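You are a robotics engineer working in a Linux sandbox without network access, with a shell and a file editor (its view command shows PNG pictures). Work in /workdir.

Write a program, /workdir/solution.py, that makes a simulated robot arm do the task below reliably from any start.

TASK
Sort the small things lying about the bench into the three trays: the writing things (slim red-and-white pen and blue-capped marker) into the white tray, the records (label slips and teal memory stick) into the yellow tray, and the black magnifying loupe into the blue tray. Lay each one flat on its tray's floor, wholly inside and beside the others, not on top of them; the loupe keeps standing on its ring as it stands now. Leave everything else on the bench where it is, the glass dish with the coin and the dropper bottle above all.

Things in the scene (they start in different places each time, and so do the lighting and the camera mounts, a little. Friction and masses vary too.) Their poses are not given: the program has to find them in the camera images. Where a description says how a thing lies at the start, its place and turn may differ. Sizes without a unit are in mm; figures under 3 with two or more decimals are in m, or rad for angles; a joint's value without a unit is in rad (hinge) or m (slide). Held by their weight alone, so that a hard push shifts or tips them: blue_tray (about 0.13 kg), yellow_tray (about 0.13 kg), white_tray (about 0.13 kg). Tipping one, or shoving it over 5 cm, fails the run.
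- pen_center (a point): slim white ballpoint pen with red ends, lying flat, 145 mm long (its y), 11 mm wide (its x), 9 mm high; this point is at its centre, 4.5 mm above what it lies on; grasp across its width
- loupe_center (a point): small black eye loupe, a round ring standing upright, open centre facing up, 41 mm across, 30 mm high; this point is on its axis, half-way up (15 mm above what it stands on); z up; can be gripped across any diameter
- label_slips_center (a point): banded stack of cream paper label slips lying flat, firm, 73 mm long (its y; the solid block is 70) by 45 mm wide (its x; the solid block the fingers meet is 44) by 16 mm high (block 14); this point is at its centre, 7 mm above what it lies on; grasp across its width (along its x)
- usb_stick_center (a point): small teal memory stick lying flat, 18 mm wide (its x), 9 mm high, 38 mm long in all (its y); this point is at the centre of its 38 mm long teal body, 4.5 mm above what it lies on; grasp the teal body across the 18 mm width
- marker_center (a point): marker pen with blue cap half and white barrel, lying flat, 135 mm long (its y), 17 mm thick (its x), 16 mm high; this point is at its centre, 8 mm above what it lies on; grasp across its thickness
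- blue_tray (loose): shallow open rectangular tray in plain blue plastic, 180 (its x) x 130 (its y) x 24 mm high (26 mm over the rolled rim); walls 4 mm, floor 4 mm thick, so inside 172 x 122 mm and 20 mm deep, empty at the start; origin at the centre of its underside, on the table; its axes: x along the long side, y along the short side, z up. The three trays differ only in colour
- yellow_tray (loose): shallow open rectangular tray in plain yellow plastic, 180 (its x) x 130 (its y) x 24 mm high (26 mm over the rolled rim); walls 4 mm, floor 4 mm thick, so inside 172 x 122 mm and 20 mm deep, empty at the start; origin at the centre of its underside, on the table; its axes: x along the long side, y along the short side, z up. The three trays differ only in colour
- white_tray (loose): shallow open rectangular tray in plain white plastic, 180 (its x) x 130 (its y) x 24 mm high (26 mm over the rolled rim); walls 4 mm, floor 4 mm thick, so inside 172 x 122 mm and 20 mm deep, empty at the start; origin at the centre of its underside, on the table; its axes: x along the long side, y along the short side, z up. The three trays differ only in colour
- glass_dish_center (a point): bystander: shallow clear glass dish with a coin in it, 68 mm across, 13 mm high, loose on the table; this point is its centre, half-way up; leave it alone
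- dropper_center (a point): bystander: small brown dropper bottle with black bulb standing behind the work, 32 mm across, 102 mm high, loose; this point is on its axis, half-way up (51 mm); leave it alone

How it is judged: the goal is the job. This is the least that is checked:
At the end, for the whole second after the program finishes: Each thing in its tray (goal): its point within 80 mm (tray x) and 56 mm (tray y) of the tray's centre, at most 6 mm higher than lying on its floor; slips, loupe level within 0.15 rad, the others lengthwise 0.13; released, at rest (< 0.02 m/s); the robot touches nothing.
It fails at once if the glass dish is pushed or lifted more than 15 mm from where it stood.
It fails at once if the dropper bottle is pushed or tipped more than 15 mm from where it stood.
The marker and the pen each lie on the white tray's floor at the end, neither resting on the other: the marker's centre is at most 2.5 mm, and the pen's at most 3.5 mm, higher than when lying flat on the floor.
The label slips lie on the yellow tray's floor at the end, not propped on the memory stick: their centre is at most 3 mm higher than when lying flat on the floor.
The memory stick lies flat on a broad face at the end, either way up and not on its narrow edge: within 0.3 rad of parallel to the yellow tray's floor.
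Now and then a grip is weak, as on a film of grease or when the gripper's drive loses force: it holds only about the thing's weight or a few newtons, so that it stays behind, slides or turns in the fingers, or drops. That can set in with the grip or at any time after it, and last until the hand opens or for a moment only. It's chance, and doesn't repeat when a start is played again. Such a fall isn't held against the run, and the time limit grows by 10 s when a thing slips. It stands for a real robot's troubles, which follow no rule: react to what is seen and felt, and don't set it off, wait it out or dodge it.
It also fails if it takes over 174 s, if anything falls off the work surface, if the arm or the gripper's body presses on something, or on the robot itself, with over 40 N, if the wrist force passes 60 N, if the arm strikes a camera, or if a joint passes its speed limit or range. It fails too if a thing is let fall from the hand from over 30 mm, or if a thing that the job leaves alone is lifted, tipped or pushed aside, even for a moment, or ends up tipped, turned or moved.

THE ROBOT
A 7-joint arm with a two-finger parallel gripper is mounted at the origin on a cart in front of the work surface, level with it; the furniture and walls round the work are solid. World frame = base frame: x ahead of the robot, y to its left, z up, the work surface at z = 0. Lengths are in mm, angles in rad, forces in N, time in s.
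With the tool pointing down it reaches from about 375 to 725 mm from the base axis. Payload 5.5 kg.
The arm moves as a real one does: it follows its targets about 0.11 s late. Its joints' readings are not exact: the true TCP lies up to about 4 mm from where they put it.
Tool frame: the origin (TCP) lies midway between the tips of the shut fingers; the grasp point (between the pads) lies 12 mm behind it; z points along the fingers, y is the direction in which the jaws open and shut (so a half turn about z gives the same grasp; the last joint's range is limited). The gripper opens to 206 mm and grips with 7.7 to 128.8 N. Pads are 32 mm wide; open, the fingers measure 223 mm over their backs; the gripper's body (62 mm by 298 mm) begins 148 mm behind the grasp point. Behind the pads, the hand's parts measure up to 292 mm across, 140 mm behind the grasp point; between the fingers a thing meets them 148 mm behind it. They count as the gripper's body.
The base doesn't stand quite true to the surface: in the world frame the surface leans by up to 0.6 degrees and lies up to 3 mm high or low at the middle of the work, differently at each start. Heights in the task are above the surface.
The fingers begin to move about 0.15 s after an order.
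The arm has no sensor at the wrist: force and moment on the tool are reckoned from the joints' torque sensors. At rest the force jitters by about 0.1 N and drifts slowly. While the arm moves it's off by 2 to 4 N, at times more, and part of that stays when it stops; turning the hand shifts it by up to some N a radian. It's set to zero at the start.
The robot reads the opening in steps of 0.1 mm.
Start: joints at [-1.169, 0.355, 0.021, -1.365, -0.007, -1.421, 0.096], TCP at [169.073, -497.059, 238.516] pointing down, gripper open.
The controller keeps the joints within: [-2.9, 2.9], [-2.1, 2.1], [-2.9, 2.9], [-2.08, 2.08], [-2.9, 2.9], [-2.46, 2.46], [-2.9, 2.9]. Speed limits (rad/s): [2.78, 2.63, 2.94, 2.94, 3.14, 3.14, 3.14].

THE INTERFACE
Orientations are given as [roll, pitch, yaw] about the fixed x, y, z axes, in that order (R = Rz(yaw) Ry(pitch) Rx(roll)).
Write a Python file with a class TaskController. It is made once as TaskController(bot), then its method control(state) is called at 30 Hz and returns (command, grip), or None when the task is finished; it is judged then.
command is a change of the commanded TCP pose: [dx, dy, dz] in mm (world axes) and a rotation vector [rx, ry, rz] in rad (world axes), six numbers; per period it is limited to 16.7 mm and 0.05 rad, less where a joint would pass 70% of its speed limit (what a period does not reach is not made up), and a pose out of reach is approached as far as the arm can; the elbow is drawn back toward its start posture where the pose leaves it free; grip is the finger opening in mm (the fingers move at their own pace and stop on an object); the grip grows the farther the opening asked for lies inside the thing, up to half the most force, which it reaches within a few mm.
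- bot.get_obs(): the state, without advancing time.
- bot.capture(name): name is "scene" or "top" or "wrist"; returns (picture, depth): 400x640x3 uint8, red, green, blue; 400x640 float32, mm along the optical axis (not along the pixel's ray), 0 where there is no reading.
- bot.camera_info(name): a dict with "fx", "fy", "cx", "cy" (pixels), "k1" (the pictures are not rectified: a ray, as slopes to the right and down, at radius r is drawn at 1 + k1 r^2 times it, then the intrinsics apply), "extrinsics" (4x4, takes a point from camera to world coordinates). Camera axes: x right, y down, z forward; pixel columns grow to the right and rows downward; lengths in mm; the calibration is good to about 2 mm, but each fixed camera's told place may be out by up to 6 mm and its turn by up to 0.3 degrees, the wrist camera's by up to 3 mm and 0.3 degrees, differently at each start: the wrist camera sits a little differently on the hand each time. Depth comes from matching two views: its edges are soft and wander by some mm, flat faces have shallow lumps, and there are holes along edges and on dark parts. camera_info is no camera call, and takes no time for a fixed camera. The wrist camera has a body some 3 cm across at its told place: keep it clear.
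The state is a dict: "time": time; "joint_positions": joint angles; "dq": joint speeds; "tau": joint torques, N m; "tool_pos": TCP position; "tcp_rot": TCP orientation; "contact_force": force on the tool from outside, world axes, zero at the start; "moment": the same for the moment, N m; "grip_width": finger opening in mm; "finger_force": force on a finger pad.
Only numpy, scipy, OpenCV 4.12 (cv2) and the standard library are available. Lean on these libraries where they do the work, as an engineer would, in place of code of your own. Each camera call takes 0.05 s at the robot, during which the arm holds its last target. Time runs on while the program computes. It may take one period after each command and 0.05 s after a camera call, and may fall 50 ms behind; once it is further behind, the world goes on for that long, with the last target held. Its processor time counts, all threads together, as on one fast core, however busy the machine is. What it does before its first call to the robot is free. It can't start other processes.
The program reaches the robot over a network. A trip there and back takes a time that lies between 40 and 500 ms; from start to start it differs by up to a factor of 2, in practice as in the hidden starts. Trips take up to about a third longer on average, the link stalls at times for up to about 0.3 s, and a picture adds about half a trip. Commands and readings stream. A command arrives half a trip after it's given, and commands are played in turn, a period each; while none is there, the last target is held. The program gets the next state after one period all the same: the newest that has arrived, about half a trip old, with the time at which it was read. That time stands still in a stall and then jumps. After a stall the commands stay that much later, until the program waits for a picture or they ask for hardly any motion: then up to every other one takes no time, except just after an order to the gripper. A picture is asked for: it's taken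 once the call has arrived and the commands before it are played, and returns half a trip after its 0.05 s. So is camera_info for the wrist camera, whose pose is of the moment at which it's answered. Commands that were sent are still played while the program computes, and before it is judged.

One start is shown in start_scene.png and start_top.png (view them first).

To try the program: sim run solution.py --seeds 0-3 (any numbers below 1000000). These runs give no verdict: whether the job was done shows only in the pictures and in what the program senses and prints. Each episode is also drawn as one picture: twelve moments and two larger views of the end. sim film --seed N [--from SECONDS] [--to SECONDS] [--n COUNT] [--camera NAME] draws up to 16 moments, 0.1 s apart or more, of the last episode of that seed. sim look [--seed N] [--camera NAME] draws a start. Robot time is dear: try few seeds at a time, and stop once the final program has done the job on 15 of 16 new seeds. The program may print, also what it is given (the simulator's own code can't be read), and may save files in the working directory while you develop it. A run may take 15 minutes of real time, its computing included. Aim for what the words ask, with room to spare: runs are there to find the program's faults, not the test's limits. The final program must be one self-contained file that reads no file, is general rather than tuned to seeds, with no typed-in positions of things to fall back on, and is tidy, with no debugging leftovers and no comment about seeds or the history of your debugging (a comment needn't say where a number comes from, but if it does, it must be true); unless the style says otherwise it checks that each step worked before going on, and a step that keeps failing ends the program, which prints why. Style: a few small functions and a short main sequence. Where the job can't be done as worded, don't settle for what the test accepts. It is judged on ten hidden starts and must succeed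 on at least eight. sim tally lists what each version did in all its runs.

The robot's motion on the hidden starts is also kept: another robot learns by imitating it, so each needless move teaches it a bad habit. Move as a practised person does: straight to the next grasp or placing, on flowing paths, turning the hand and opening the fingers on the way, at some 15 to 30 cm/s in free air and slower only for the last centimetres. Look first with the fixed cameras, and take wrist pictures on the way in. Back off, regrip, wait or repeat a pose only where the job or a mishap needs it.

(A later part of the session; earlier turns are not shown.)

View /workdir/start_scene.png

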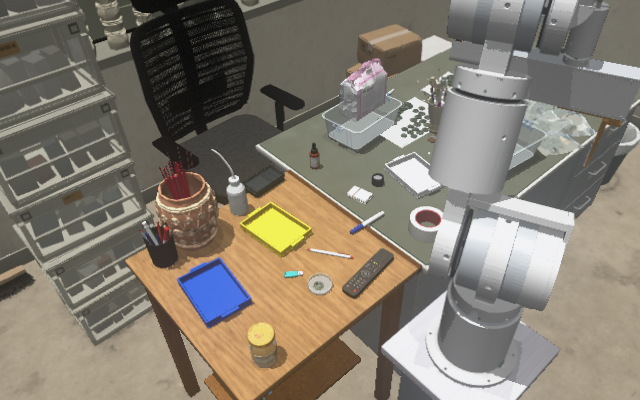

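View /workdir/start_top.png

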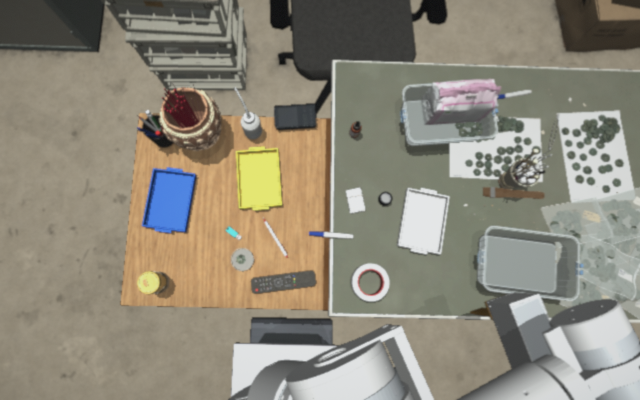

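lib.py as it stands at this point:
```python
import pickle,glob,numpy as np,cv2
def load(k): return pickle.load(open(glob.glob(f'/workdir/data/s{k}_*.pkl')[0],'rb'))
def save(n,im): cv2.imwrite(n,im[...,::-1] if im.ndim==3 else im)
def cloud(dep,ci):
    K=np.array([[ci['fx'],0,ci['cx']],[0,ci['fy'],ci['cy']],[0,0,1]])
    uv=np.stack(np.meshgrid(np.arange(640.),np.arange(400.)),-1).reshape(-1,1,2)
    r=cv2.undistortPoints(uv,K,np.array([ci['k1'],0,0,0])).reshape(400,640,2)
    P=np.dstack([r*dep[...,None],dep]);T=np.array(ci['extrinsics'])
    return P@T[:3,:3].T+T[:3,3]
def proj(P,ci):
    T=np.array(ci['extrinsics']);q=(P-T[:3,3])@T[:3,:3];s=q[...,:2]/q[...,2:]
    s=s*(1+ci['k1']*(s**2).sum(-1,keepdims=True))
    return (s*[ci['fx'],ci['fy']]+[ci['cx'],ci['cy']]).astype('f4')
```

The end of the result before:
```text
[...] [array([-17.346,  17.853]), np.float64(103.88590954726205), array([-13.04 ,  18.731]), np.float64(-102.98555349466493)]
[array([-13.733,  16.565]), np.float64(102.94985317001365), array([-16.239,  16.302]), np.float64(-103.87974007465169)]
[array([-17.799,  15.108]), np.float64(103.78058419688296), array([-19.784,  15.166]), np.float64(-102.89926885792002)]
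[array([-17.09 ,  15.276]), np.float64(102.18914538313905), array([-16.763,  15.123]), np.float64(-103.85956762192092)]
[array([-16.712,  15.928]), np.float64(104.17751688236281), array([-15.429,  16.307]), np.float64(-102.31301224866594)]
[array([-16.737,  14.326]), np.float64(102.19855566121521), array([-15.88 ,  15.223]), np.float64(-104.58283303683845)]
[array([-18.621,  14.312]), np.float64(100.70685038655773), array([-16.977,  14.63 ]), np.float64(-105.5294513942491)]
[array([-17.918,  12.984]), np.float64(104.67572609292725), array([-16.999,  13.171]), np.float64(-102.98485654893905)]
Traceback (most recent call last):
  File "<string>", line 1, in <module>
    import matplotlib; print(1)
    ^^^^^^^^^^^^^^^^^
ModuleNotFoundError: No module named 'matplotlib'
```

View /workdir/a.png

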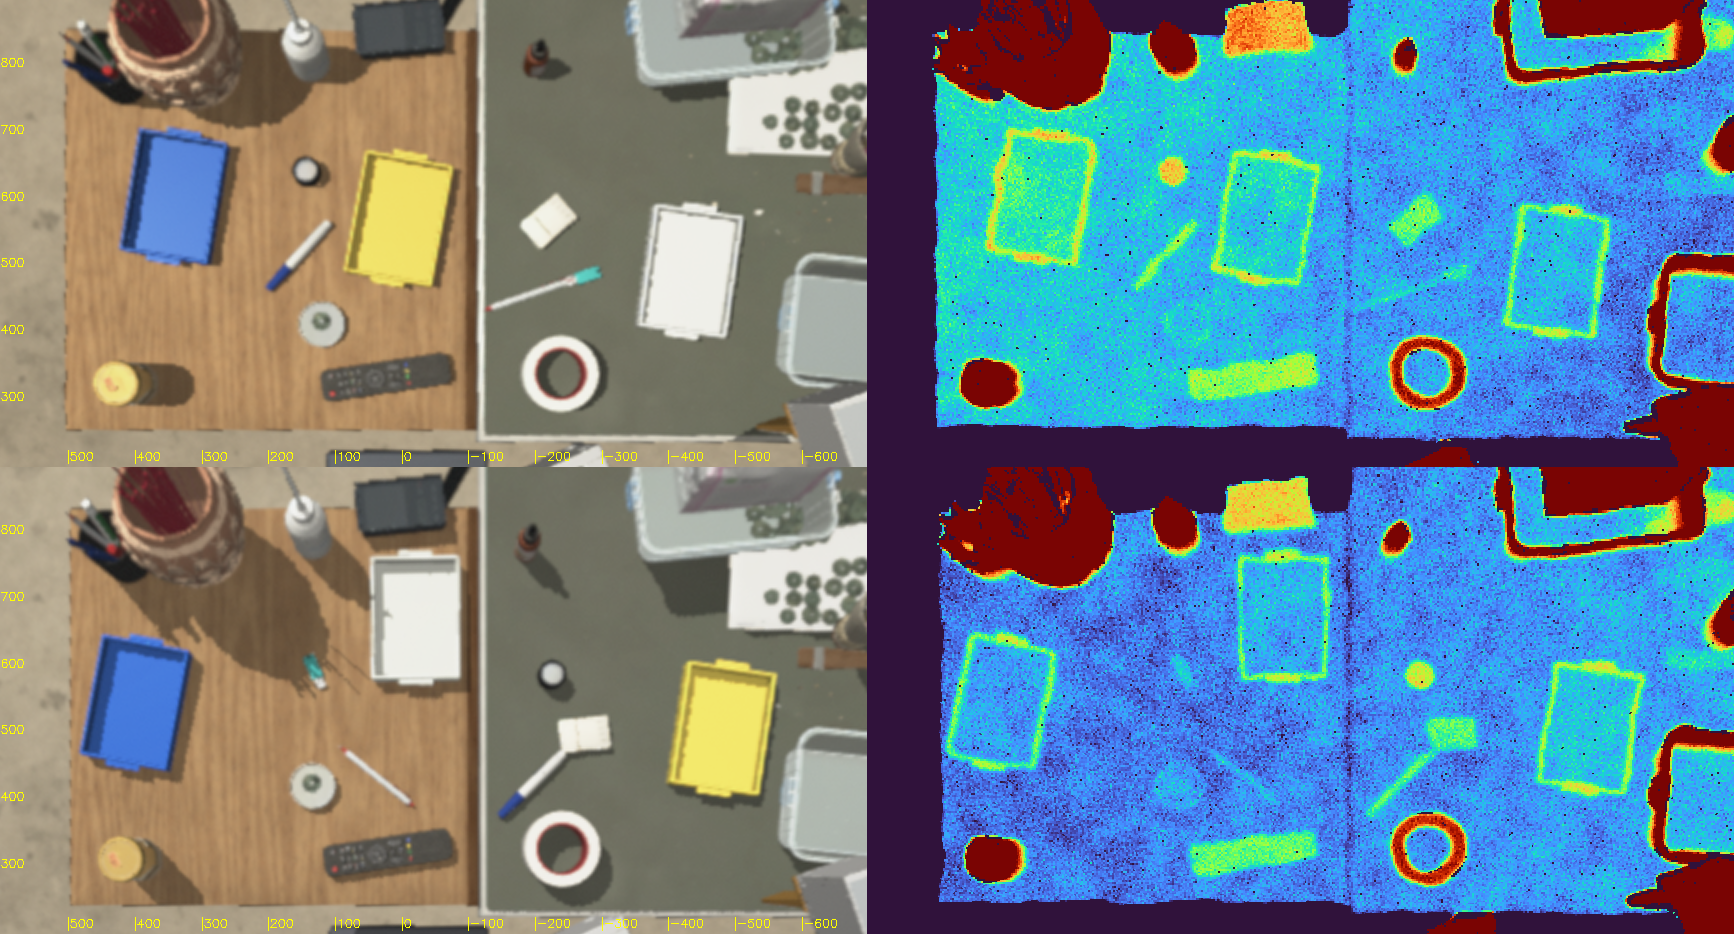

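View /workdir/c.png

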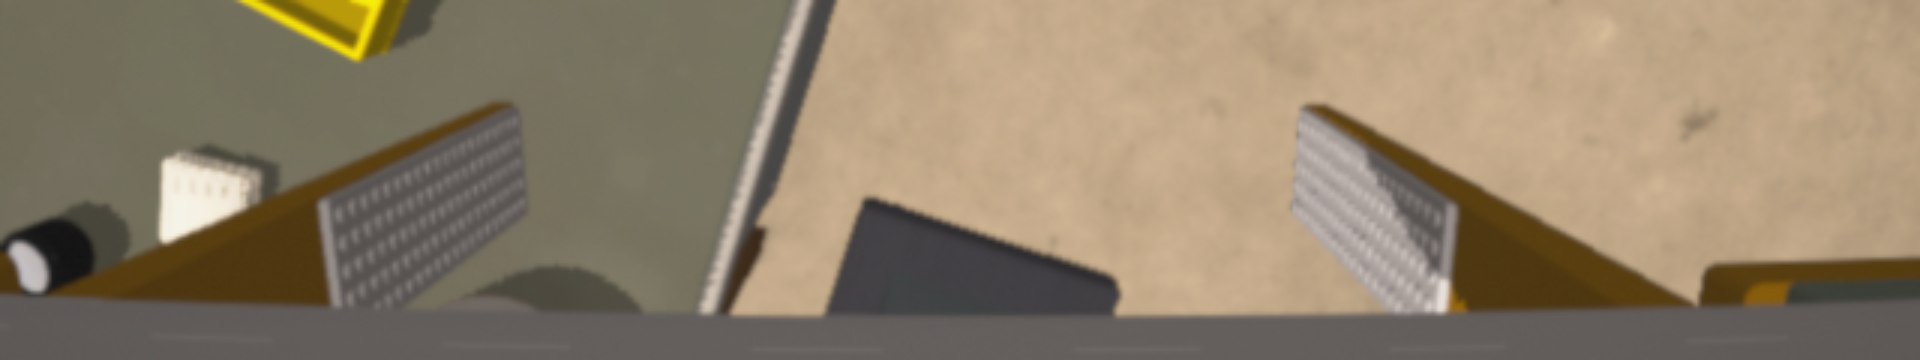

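```bash
cd /workdir; cat > exp.py <<'E'
import numpy as np, pickle
from scipy.spatial.transform import Rotation as R
class TaskController:
    def __init__(s,bot):
        s.bot=bot; s.g=s.main(); s.log=[]; s.pics=[]; s.grip=206
    def control(s,st):
        s.st=st; r=next(s.g,None); s.log.append((st,s.p.copy(),s.grip))
        if r is None: pickle.dump((s.log,s.pics),open('/workdir/data/e_%d.pkl'%int(s.bot.camera_info('top')['extrinsics'][0][3]*1000),'wb'))
        return r
    def step(s,p):
        d=p-s.p; s.p=p.copy(); return [*d[:3],0,0,d[3]],s.grip
    def go(s,p):
        a=s.p.copy();p=np.array(p,float);n=int(30*max(.6,np.linalg.norm((p-a)[:3])/170,abs(p-a)[3]/.7))
        for t in np.arange(1,n+1)/n: yield s.step(a+(p-a)*(t*t*(3-2*t)))
    def wait(s,n):
        for i in range(n): yield s.step(s.p)
    def pic(s):
        im,dep=s.bot.capture('wrist'); st=s.bot.get_obs(); ci=s.bot.camera_info('wrist')
        s.pics.append((im,dep,ci,st,s.bot.get_obs(),len(s.log)))
    def main(s):
        s.p=np.array([*s.st['tool_pos'],s.st['tcp_rot'][2]]); s.pic(); s.grip=50
        for x,y,probe in [(470,-230,0),(650,-290,1),(480,80,0),(550,130,0),(400,250,1)]:
            yield from s.go([x,y,130,0]); s.pic(); s.pic()
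            if probe:
                yield from s.go([x,y,12,0]); yield from s.wait(10); s.pic()
                f=s.st['contact_force'][2]
                while s.st['contact_force'][2]-f<8 and s.p[2]>-12: yield s.step(s.p-[0,0,.15,0])
                yield from s.go([x,y,130,0])
        s.grip=0; yield from s.wait(45); s.pic()
E
sim run exp.py --seeds 2,11,4; ls data
```

```text
seed 2: stopped at 28.47 s: the force at the wrist passed 60 N (28.47 s)
  peaks (forces smoothed over 0.04 s; joint_speed as a share of its limit): {'wrist_N': 60.21, 'joint_speed': 0.33}
seed 11: ran (32.92 s, 0.05 s of it while the program computed)
  peaks (forces smoothed over 0.04 s; joint_speed as a share of its limit): {'wrist_N': 50.93, 'joint_speed': 0.33}
seed 4: stopped at 7.98 s: the force at the wrist passed 60 N (7.98 s)
  peaks (forces smoothed over 0.04 s; joint_speed as a share of its limit): {'wrist_N': 79.24, 'joint_speed': 0.33}
seed 2 drawn, picture: /workdir/pics/film_15_2.png
seed 4 drawn, picture: /workdir/pics/film_15_4.png
seed 11 drawn, picture: /workdir/pics/film_15_11.png
3 run
e_311456.pkl
s0_339615.pkl
s10_337756.pkl
s11_311456.pkl
s1_350321.pkl
s2_323008.pkl
s3_327090.pkl
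s4_316022.pkl
s5_349253.pkl
s6_333363.pkl
s7_334176.pkl
s8_322590.pkl
s9_319392.pkl
```

```bash
cd /workdir; cat > v2.py <<'E'
from lib import *
from scipy.spatial.transform import Rotation as R
np.set_printoptions(linewidth=250,precision=2,suppress=True)
log,pics=pickle.load(open('data/e_311456.pkl','rb'))
for i,(st,p,g) in enumerate(log):
    if (i<110 and i%5==0) or st['contact_force'][2]>5 or (p[2]<3 and i%3==0) or i>len(log)-45 and i%3==0: print(i,'%.2f'%st['time'],p,st['tool_pos'],st['contact_force'],g,st['grip_width'],st['finger_force'])
rows=[]
for k,(im,dep,ci,st,st2,n) in enumerate(pics):
    P=cloud(dep,ci);Rt=R.from_euler('xyz',st2['tcp_rot']).as_matrix()
    Q=P[(dep>0)&(abs(P[...,2])<10)];A=np.c_[Q[:,:2]-st['tool_pos'][:2],np.ones(len(Q))];ok=np.ones(len(Q),bool)
    for t in [4,2,1.5,1.5,1.5]:
        c=np.linalg.lstsq(A[ok],Q[ok,2],rcond=None)[0];r=Q[:,2]-A@c;ok=abs(r)<t
    print(k,st['tool_pos']-st2['tool_pos'],st2['tool_pos'],(ci['extrinsics'][:3,3]-st2['tool_pos'])@Rt,c*[1000,1000,1],r[ok].std())
    h=P[...,2]-(P[...,:2]-st['tool_pos'][:2])@c[:2]-c[2];h[dep==0]=-99
    if k in (1,3,6,8,13): rows.append(np.hstack([im,cv2.applyColorMap(((h+5)*7).clip(0,255).astype('u1'),cv2.COLORMAP_TURBO)[...,::-1]])[:290])
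save('a.png',cv2.resize(np.vstack(rows),None,fx=1.3,fy=1.3))
E
python3 v2.py
```

View /workdir/a.png

```text
0 0.00 [ 169.14 -496.51  238.03   -1.24] [ 168.97 -496.66  238.09] [0. 0. 0.] 50 205.547 0.0
5 0.78 [ 174.74 -491.55  236.02   -1.22] [ 168.97 -496.66  238.1 ] [ 0.04 -0.12 -0.02] 50 205.547 0.0
10 0.93 [ 187.42 -480.32  231.47   -1.17] [ 168.97 -496.67  238.11] [-0.03 -0.11 -0.1 ] 50 205.547 0.0
15 1.11 [ 206.01 -463.85  224.79   -1.09] [ 169.42 -495.51  237.68] [-1.21 -0.2   0.49] 50 195.275 0.0
20 1.26 [ 229.37 -443.15  216.4    -0.99] [ 177.04 -488.57  234.5 ] [-1.32 -0.13  1.19] 50 159.002 0.0
25 1.44 [ 256.33 -419.28  206.72   -0.88] [ 195.39 -472.95  228.7 ] [-1.55 -2.02  0.84] 50 112.243 0.0
30 1.58 [ 285.72 -393.24  196.17   -0.76] [ 213.5  -457.4   222.64] [-1.81 -1.78  1.89] 50 75.97 0.0
35 1.77 [ 316.39 -366.07  185.16   -0.63] [ 242.2  -431.77  212.3 ] [-1.08 -1.45  1.24] 50 50.717999999999996 0.0
40 1.91 [ 347.18 -338.8   174.1    -0.51] [ 264.47 -411.78  204.29] [ 0.91 -1.17  0.6 ] 50 50.076 0.0
45 2.11 [ 376.92 -312.45  163.42   -0.38] [ 300.27 -379.68  191.44] [ 0.18 -0.43  2.87] 50 49.969 0.0
50 2.27 [ 404.46 -288.06  153.53   -0.27] [ 328.57 -354.29  181.62] [ 0.36 -1.45  1.2 ] 50 49.969 0.0
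55 2.43 [ 428.63 -266.65  144.86   -0.17] [ 359.05 -328.68  173.81] [ 0.76 -1.07  1.81] 50 49.969 0.0
60 2.61 [ 448.27 -249.25  137.8    -0.09] [ 388.48 -302.64  163.89] [ 0.2  -0.74  1.32] 50 49.969 0.0
65 2.77 [ 462.23 -236.89  132.79   -0.03] [ 414.64 -278.89  154.04] [ 0.56 -0.55  1.64] 50 49.969 0.0
70 2.94 [ 469.33 -230.59  130.24   -0.  ] [ 434.45 -257.6   143.29] [1.13 0.01 1.13] 50 49.969 0.0
75 4.60 [ 474.19 -231.4   130.      0.  ] [ 470.26 -230.19  130.39] [1.85 0.16 0.49] 50 49.969 0.0
80 4.76 [ 496.61 -238.87  130.      0.  ] [ 470.28 -230.15  130.38] [1.93 0.06 0.6 ] 50 49.969 0.0
85 4.92 [ 531.79 -250.6   130.      0.  ] [ 470.32 -230.65  130.47] [0.92 1.61 0.42] 50 49.969 0.0
90 5.08 [ 572.24 -264.08  130.      0.  ] [ 481.78 -236.63  131.28] [-1.76 -0.05  0.82] 50 49.969 0.0
95 5.26 [ 610.43 -276.81  130.      0.  ] [ 510.27 -248.48  131.54] [-0.25  0.6   1.07] 50 49.969 0.0
100 5.43 [ 638.86 -286.29  130.      0.  ] [ 551.09 -262.81  131.36] [0.02 0.34 1.12] 50 49.969 0.0
105 5.58 [ 650. -290.  130.    0.] [ 588.1  -275.13  131.17] [1.04 0.04 1.01] 50 49.969 0.0
121 7.65 [ 650.   -290.     24.27    0.  ] [ 652.75 -290.17  124.23] [2.17 0.28 5.55] 50 49.969 0.0
122 7.67 [ 650.   -290.     19.17    0.  ] [ 653.57 -290.48  121.02] [2.03 0.73 5.27] 50 49.969 0.0
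195 10.91 [ 650. -290.    3.    0.] [ 650.1  -290.39    5.38] [1.41 0.16 1.98] 50 49.969 0.0
198 11.01 [ 650.   -290.      2.55    0.  ] [ 650.09 -290.4     4.93] [ 1.43 -0.11  2.07] 50 49.969 0.0
201 11.10 [ 650.  -290.     2.1    0. ] [ 650.11 -290.39    4.52] [ 1.44 -0.13  2.12] 50 49.969 0.0
204 11.21 [ 650.   -290.      1.65    0.  ] [ 650.1  -290.39    4.03] [ 1.45 -0.24  1.9 ] 50 49.969 0.0
207 11.29 [ 650.  -290.     1.2    0. ] [ 650.1  -290.39    3.66] [ 1.67 -0.35  2.01] 50 49.969 0.0
210 11.42 [ 650.   -290.      0.75    0.  ] [ 650.09 -290.4     3.1 ] [ 1.7  -0.35  1.81] 50 49.969 0.0
213 11.52 [ 650.  -290.     0.3    0. ] [ 650.1  -290.39    2.65] [ 1.97 -0.43  1.82] 50 49.969 0.0
216 11.60 [ 650.   -290.     -0.15    0.  ] [ 650.11 -290.4     2.28] [ 1.85 -0.41  1.69] 50 49.969 0.0
219 11.71 [ 650.  -290.    -0.6    0. ] [ 650.1  -290.4     1.78] [ 1.97 -0.39  1.69] 50 49.969 0.0
222 11.80 [ 650.   -290.     -1.05    0.  ] [ 650.1  -290.39    1.37] [ 1.92 -0.34  1.9 ] 50 49.969 0.0
225 11.91 [ 650.  -290.    -1.5    0. ] [ 650.1  -290.4     0.89] [ 1.9  -0.41  1.88] 50 49.969 0.0
228 12.01 [ 650.   -290.     -1.95    0.  ] [ 650.11 -290.4     0.44] [ 2.16 -0.32  2.12] 50 49.969 0.0
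231 12.11 [ 650.  -290.    -2.4    0. ] [ 650.09 -290.4    -0.02] [ 2.19 -0.23  2.12] 50 49.969 0.0
234 12.19 [ 650.   -290.     -2.85    0.  ] [ 650.1  -290.39   -0.4 ] [ 2.18 -0.38  2.06] 50 49.969 0.0
237 12.30 [ 650.  -290.    -3.3    0. ] [ 650.11 -290.4    -0.87] [ 2.17 -0.37  2.08] 50 49.969 0.0
240 12.41 [ 650.   -290.     -3.75    0.  ] [ 650.11 -290.4    -1.35] [ 2.45 -0.49  2.26] 50 49.969 0.0
243 12.50 [ 650.  -290.    -4.2    0. ] [ 650.13 -290.41   -1.76] [ 2.17 -0.34  2.06] 50 49.969 0.0
246 12.59 [ 650.   -290.     -4.65    0.  ] [ 650.14 -290.42   -2.16] [ 2.36 -0.33  1.94] 50 49.969 0.0
249 12.70 [ 650.  -290.    -5.1    0. ] [ 650.18 -290.43   -2.62] [ 2.28 -0.54  1.46] 50 49.969 0.0
251 12.77 [ 650.   -290.     -4.51    0.  ] [ 650.19 -290.45   -2.86] [ 0.92  0.83 11.02] 50 49.969 4.581203459856624
252 12.81 [ 650.   -290.     -2.36    0.  ] [ 650.19 -290.44   -2.86] [ 1.34  0.73 11.71] 50 49.969 5.147644576791208
253 12.84 [ 650.   -290.      1.05    0.  ] [ 650.2  -290.46   -2.84] [1.33 0.45 8.23] 50 49.969 3.298380219057435
254 12.88 [ 650.  -290.     5.6    0. ] [ 650.2  -290.46   -2.87] [-0.38  1.53 14.15] 50 49.969 6.341078469995409
255 12.92 [ 650.   -290.     11.15    0.  ] [ 650.21 -290.46   -2.88] [-0.52  2.   17.67] 50 49.969 8.101602966198698
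256 12.94 [ 650.   -290.     17.56    0.  ] [ 650.21 -290.46   -2.88] [-0.96  2.13 17.58] 50 50.076 8.07475883164443
257 12.97 [ 650.   -290.     24.71    0.  ] [ 650.21 -290.46   -2.89] [-1.34  2.49 19.22] 50 50.076 8.891365698984828
258 12.99 [ 650.   -290.     32.46    0.  ] [ 650.21 -290.47   -2.88] [-1.5   2.6  20.67] 50 50.076 9.655062684469158
259 13.02 [ 650.   -290.     40.67    0.  ] [ 650.21 -290.48   -2.9 ] [-1.9   3.05 22.88] 50 50.076 10.685075686778873
260 13.07 [ 650.   -290.     49.22    0.  ] [ 650.22 -290.47   -2.9 ] [-2.68  3.55 25.32] 50 50.076 11.937499246560037
261 13.10 [ 650.   -290.     57.97    0.  ] [ 650.22 -290.48   -2.91] [-3.08  3.92 27.52] 50 50.076 12.9796684125904
262 13.11 [ 650.   -290.     66.78    0.  ] [ 650.22 -290.49   -2.92] [-3.23  3.99 28.07] 50 50.076 13.269668582361192
263 13.11 [ 650.   -290.     75.53    0.  ] [ 650.22 -290.49   -2.92] [-3.23  3.99 28.07] 50 50.076 13.269668582361192
264 13.11 [ 650.   -290.     84.08    0.  ] [ 650.22 -290.49   -2.92] [-3.23  3.99 28.07] 50 50.076 13.269668582361192
486 25.88 [400.   250.     2.85   0.  ] [400.11 249.61   5.32] [ 1.44 -1.28  1.36] 50 49.969 0.0
489 25.99 [400.  250.    2.4   0. ] [400.1  249.61   4.83] [ 1.6  -1.39  1.45] 50 49.969 0.0
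492 26.07 [400.   250.     1.95   0.  ] [400.11 249.61   4.45] [ 1.43 -1.38  1.55] 50 49.969 0.0
495 26.20 [400.  250.    1.5   0. ] [400.1  249.6    3.89] [ 0.99 -1.35  1.71] 50 49.969 0.0
498 26.29 [400.   250.     1.05   0.  ] [400.1  249.6    3.48] [ 0.75 -1.65  1.52] 50 49.969 0.0
501 26.40 [400.  250.    0.6   0. ] [400.1  249.61   2.99] [ 0.78 -1.64  1.61] 50 49.969 0.0
504 26.50 [400.   250.     0.15   0.  ] [400.1  249.6    2.54] [ 0.9  -1.28  1.54] 50 49.969 0.0
507 26.59 [400.  250.   -0.3   0. ] [400.1  249.6    2.12] [ 0.81 -1.35  1.37] 50 49.969 0.0
510 26.69 [400.   250.    -0.75   0.  ] [400.1  249.61   1.68] [ 0.8  -1.47  1.22] 50 49.969 0.0
513 26.81 [400.  250.   -1.2   0. ] [400.1  249.61   1.15] [ 1.01 -1.31  1.34] 50 49.969 0.0
516 26.89 [400.   250.    -1.65   0.  ] [400.09 249.6    0.77] [ 0.94 -1.41  1.27] 50 49.969 0.0
519 26.98 [400.  250.   -2.1   0. ] [400.09 249.6    0.36] [ 1.16 -1.26  1.22] 50 49.969 0.0
522 27.11 [400.   250.    -2.55   0.  ] [400.1  249.61  -0.2 ] [ 0.96 -1.17  1.27] 50 49.969 0.0
525 27.20 [400. 250.  -3.   0.] [400.1  249.61  -0.61] [ 1.25 -1.26  1.26] 50 49.969 0.0
528 27.30 [400.   250.    -3.45   0.  ] [400.1  249.6   -1.06] [ 1.25 -1.17  1.5 ] 50 49.969 0.0
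531 27.39 [400.  250.   -3.9   0. ] [400.09 249.6   -1.47] [ 1.36 -1.04  1.4 ] 50 49.969 0.0
534 27.49 [400.   250.    -4.35   0.  ] [400.09 249.6   -1.93] [ 1.62 -1.02  1.29] 50 49.969 0.0
537 27.60 [400.  250.   -4.8   0. ] [400.09 249.6   -2.41] [ 1.41 -1.44  1.1 ] 50 49.969 0.0
540 27.70 [400.   250.    -5.25   0.  ] [400.1  249.61  -2.86] [ 1.58 -1.46  1.13] 50 49.969 0.0
543 27.81 [400.  250.   -5.7   0. ] [400.12 249.62  -3.34] [ 1.37 -1.45  1.17] 50 49.969 0.0
546 27.89 [400.   250.    -6.15   0.  ] [400.13 249.63  -3.71] [ 1.62 -1.33  1.1 ] 50 49.969 0.0
549 27.98 [400.  250.   -6.6   0. ] [400.17 249.65  -4.07] [ 1.37 -1.25  1.2 ] 50 49.969 0.0
552 28.10 [400.   250.    -7.05   0.  ] [400.19 249.68  -4.62] [ 1.4  -1.17  1.52] 50 49.969 0.0
555 28.18 [400.  250.   -7.5   0. ] [400.23 249.7   -4.98] [ 1.28 -1.21  1.32] 50 49.969 0.0
558 28.31 [400.   250.    -7.95   0.  ] [400.27 249.73  -5.52] [ 1.24 -1.09  1.92] 50 49.969 0.0
559 28.34 [400.   250.    -7.25   0.  ] [400.28 249.73  -5.65] [-0.38 -0.66 11.44] 50 49.969 4.852987123886123
560 28.37 [400.   250.    -5.24   0.  ] [400.28 249.72  -5.7 ] [-0.66  1.06 21.13] 50 49.969 9.638715089931793
561 28.40 [400.   250.    -2.02   0.  ] [400.29 249.71  -5.71] [-1.76  0.85 23.18] 50 49.969 10.718286889605224
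562 28.44 [400.   250.     2.27   0.  ] [400.29 249.71  -5.71] [-2.52 -0.35 22.7 ] 50 49.969 10.442230136250146
563 28.45 [400.   250.     7.52   0.  ] [400.29 249.73  -5.71] [-2.53 -0.16 23.38] 50 49.969 10.734902572003193
564 28.48 [400.  250.   13.6   0. ] [400.29 249.72  -5.73] [-3.2   0.43 28.02] 50 49.969 13.089202379342169
565 28.54 [400.   250.    20.41   0.  ] [400.31 249.72  -5.78] [-5.35  0.59 37.44] 50 49.969 17.77711125676433
566 28.57 [400.   250.    27.81   0.  ] [400.31 249.71  -5.79] [-6.19  0.47 40.03] 50 49.969 19.08807361498475
567 28.60 [400.  250.   35.7   0. ] [400.31 249.73  -5.81] [-6.96  0.36 43.5 ] 50 49.969 20.850114383424714
568 28.64 [400.   250.    43.94   0.  ] [400.32 249.72  -5.83] [-8.21  0.41 49.02] 50 49.969 23.63345174871938
569 28.67 [400.   250.    52.42   0.  ] [400.32 249.72  -5.85] [-9.12  0.3  52.79] 50 49.969 25.531092013407033
570 28.70 [400.   250.    61.02   0.  ] [400.34 249.72  -5.85] [-10.08  -0.16  53.51] 50 49.969 25.934460166026838
571 28.72 [400.   250.    69.63   0.  ] [400.33 249.72  -5.84] [-10.18  -0.66  49.31] 50 49.969 23.75843321213324
572 28.75 [400.   250.    78.11   0.  ] [400.36 249.74  -5.8 ] [-11.28  -2.02  41.44] 50 49.969 19.844073024683553
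573 28.79 [400.   250.    86.35   0.  ] [400.33 249.74  -5.64] [-3.2  -0.09  7.7 ] 50 49.969 3.41974392416887
585 29.20 [400. 250. 130.   0.] [399.39 251.88  72.29] [0.92 0.29 0.4 ] 0 49.969 0.0
588 29.30 [400. 250. 130.   0.] [400.52 252.79  96.91] [1.12 0.12 0.85] 0 49.969 0.0
591 29.38 [400. 250. 130.   0.] [401.41 253.21 112.11] [ 1.03 -0.29  1.42] 0 49.969 0.0
594 29.50 [400. 250. 130.   0.] [402.74 253.5  127.39] [1.25 0.27 2.55] 0 49.969 0.0
597 29.59 [400. 250. 130.   0.] [402.14 251.84 129.47] [1.5  0.05 1.25] 0 49.969 0.0
600 29.71 [400. 250. 130.   0.] [401.52 250.54 129.54] [ 1.42 -0.1   0.66] 0 30.281 0.0
603 29.81 [400. 250. 130.   0.] [400.88 250.34 129.47] [1.88 0.3  0.71] 0 7.061999999999999 0.0
606 29.90 [400. 250. 130.   0.] [400.04 250.63 129.6 ] [1.95 0.3  0.78] 0 1.07 0.0
609 30.00 [400. 250. 130.   0.] [399.6  250.84 129.99] [1.66 0.42 0.85] 0 0.428 0.0
612 30.10 [400. 250. 130.   0.] [399.73 250.64 130.32] [1.34 0.29 0.76] 0 0.428 0.0
615 30.18 [400. 250. 130.   0.] [399.95 250.27 130.43] [1.03 0.34 0.75] 0 0.428 0.0
618 30.31 [400. 250. 130.   0.] [400.09 249.83 130.42] [0.93 0.37 0.69] 0 0.428 0.0
621 30.41 [400. 250. 130.   0.] [400.11 249.65 130.39] [0.96 0.46 0.87] 0 0.428 0.0
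624 30.50 [400. 250. 130.   0.] [400.13 249.61 130.4 ] [1.01 0.45 0.86] 0 0.428 0.0
627 30.61 [400. 250. 130.   0.] [400.14 249.6  130.42] [1.06 0.53 0.92] 0 0.428 0.0
0 [-0.01 -0.01  0.01] [ 168.97 -496.67  238.1 ] [  68.71   15.02 -256.36] [ 4.9  -3.3  -8.69] 0.7993077407277327
1 [ 0.29  0.39 -0.02] [ 470.34 -230.68  130.48] [  68.71   15.02 -256.36] [-1.03 -5.32 -7.8 ] 0.6721014639702753
2 [0.21 0.18 0.  ] [ 470.26 -230.2   130.39] [  68.71   15.02 -256.36] [-0.14 -2.16 -7.7 ] 0.694218250555571
3 [ 1.72 -4.42  0.19] [ 649.35 -290.64  129.05] [  68.72   15.02 -256.37] [-6.03 -2.33 -8.04] 0.7031957761351467
4 [ 0.02 -0.03 -0.  ] [ 649.52 -290.14  129.93] [  68.71   15.02 -256.37] [ 0.73 -3.03 -6.81] 0.7059939730197646
5 [ 0.07 -0.29  0.73] [ 650.04 -290.26   12.47] [  68.71   15.02 -256.36] [ 3.17 -2.95 -7.3 ] 0.666796221031355
6 [-0.11 -0.09  0.  ] [480.08  79.29 130.46] [  68.72   15.02 -256.36] [-1.11 -4.05 -8.53] 0.6495928074556453
7 [-0.01 -0.01 -0.  ] [480.04  79.53 130.43] [  68.71   15.02 -256.36] [-1.9  -4.1  -8.56] 0.6477261392910075
8 [2.36 0.57 0.89] [550.12 129.26 130.11] [  68.71   15.02 -256.37] [-1.66 -3.87 -8.32] 0.8176355116192184
9 [ 0.03 -0.   -0.  ] [549.79 129.51 130.12] [  68.72   15.03 -256.36] [-2.29 -4.57 -8.58] 0.6535472776930982
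10 [-0.88  0.85  0.04] [399.05 249.25 130.77] [  68.69   14.97 -256.37] [-0.04 -2.12 -9.11] 0.6371393066412309
11 [0.07 0.04 0.17] [400.07 249.37 130.4 ] [  68.71   15.02 -256.36] [-0.2  -1.07 -8.83] 0.7689449593520592
12 [-1.21 -0.98 -1.06] [400.08 249.55  12.42] [  68.71   15.03 -256.36] [ 0.09 -5.67 -7.42] 0.6405858165576326
13 [ 0.  0. -0.] [400.1  249.6  130.43] [  68.71   15.02 -256.36] [-0.25 -2.87 -8.89] 0.7362141759824762
```

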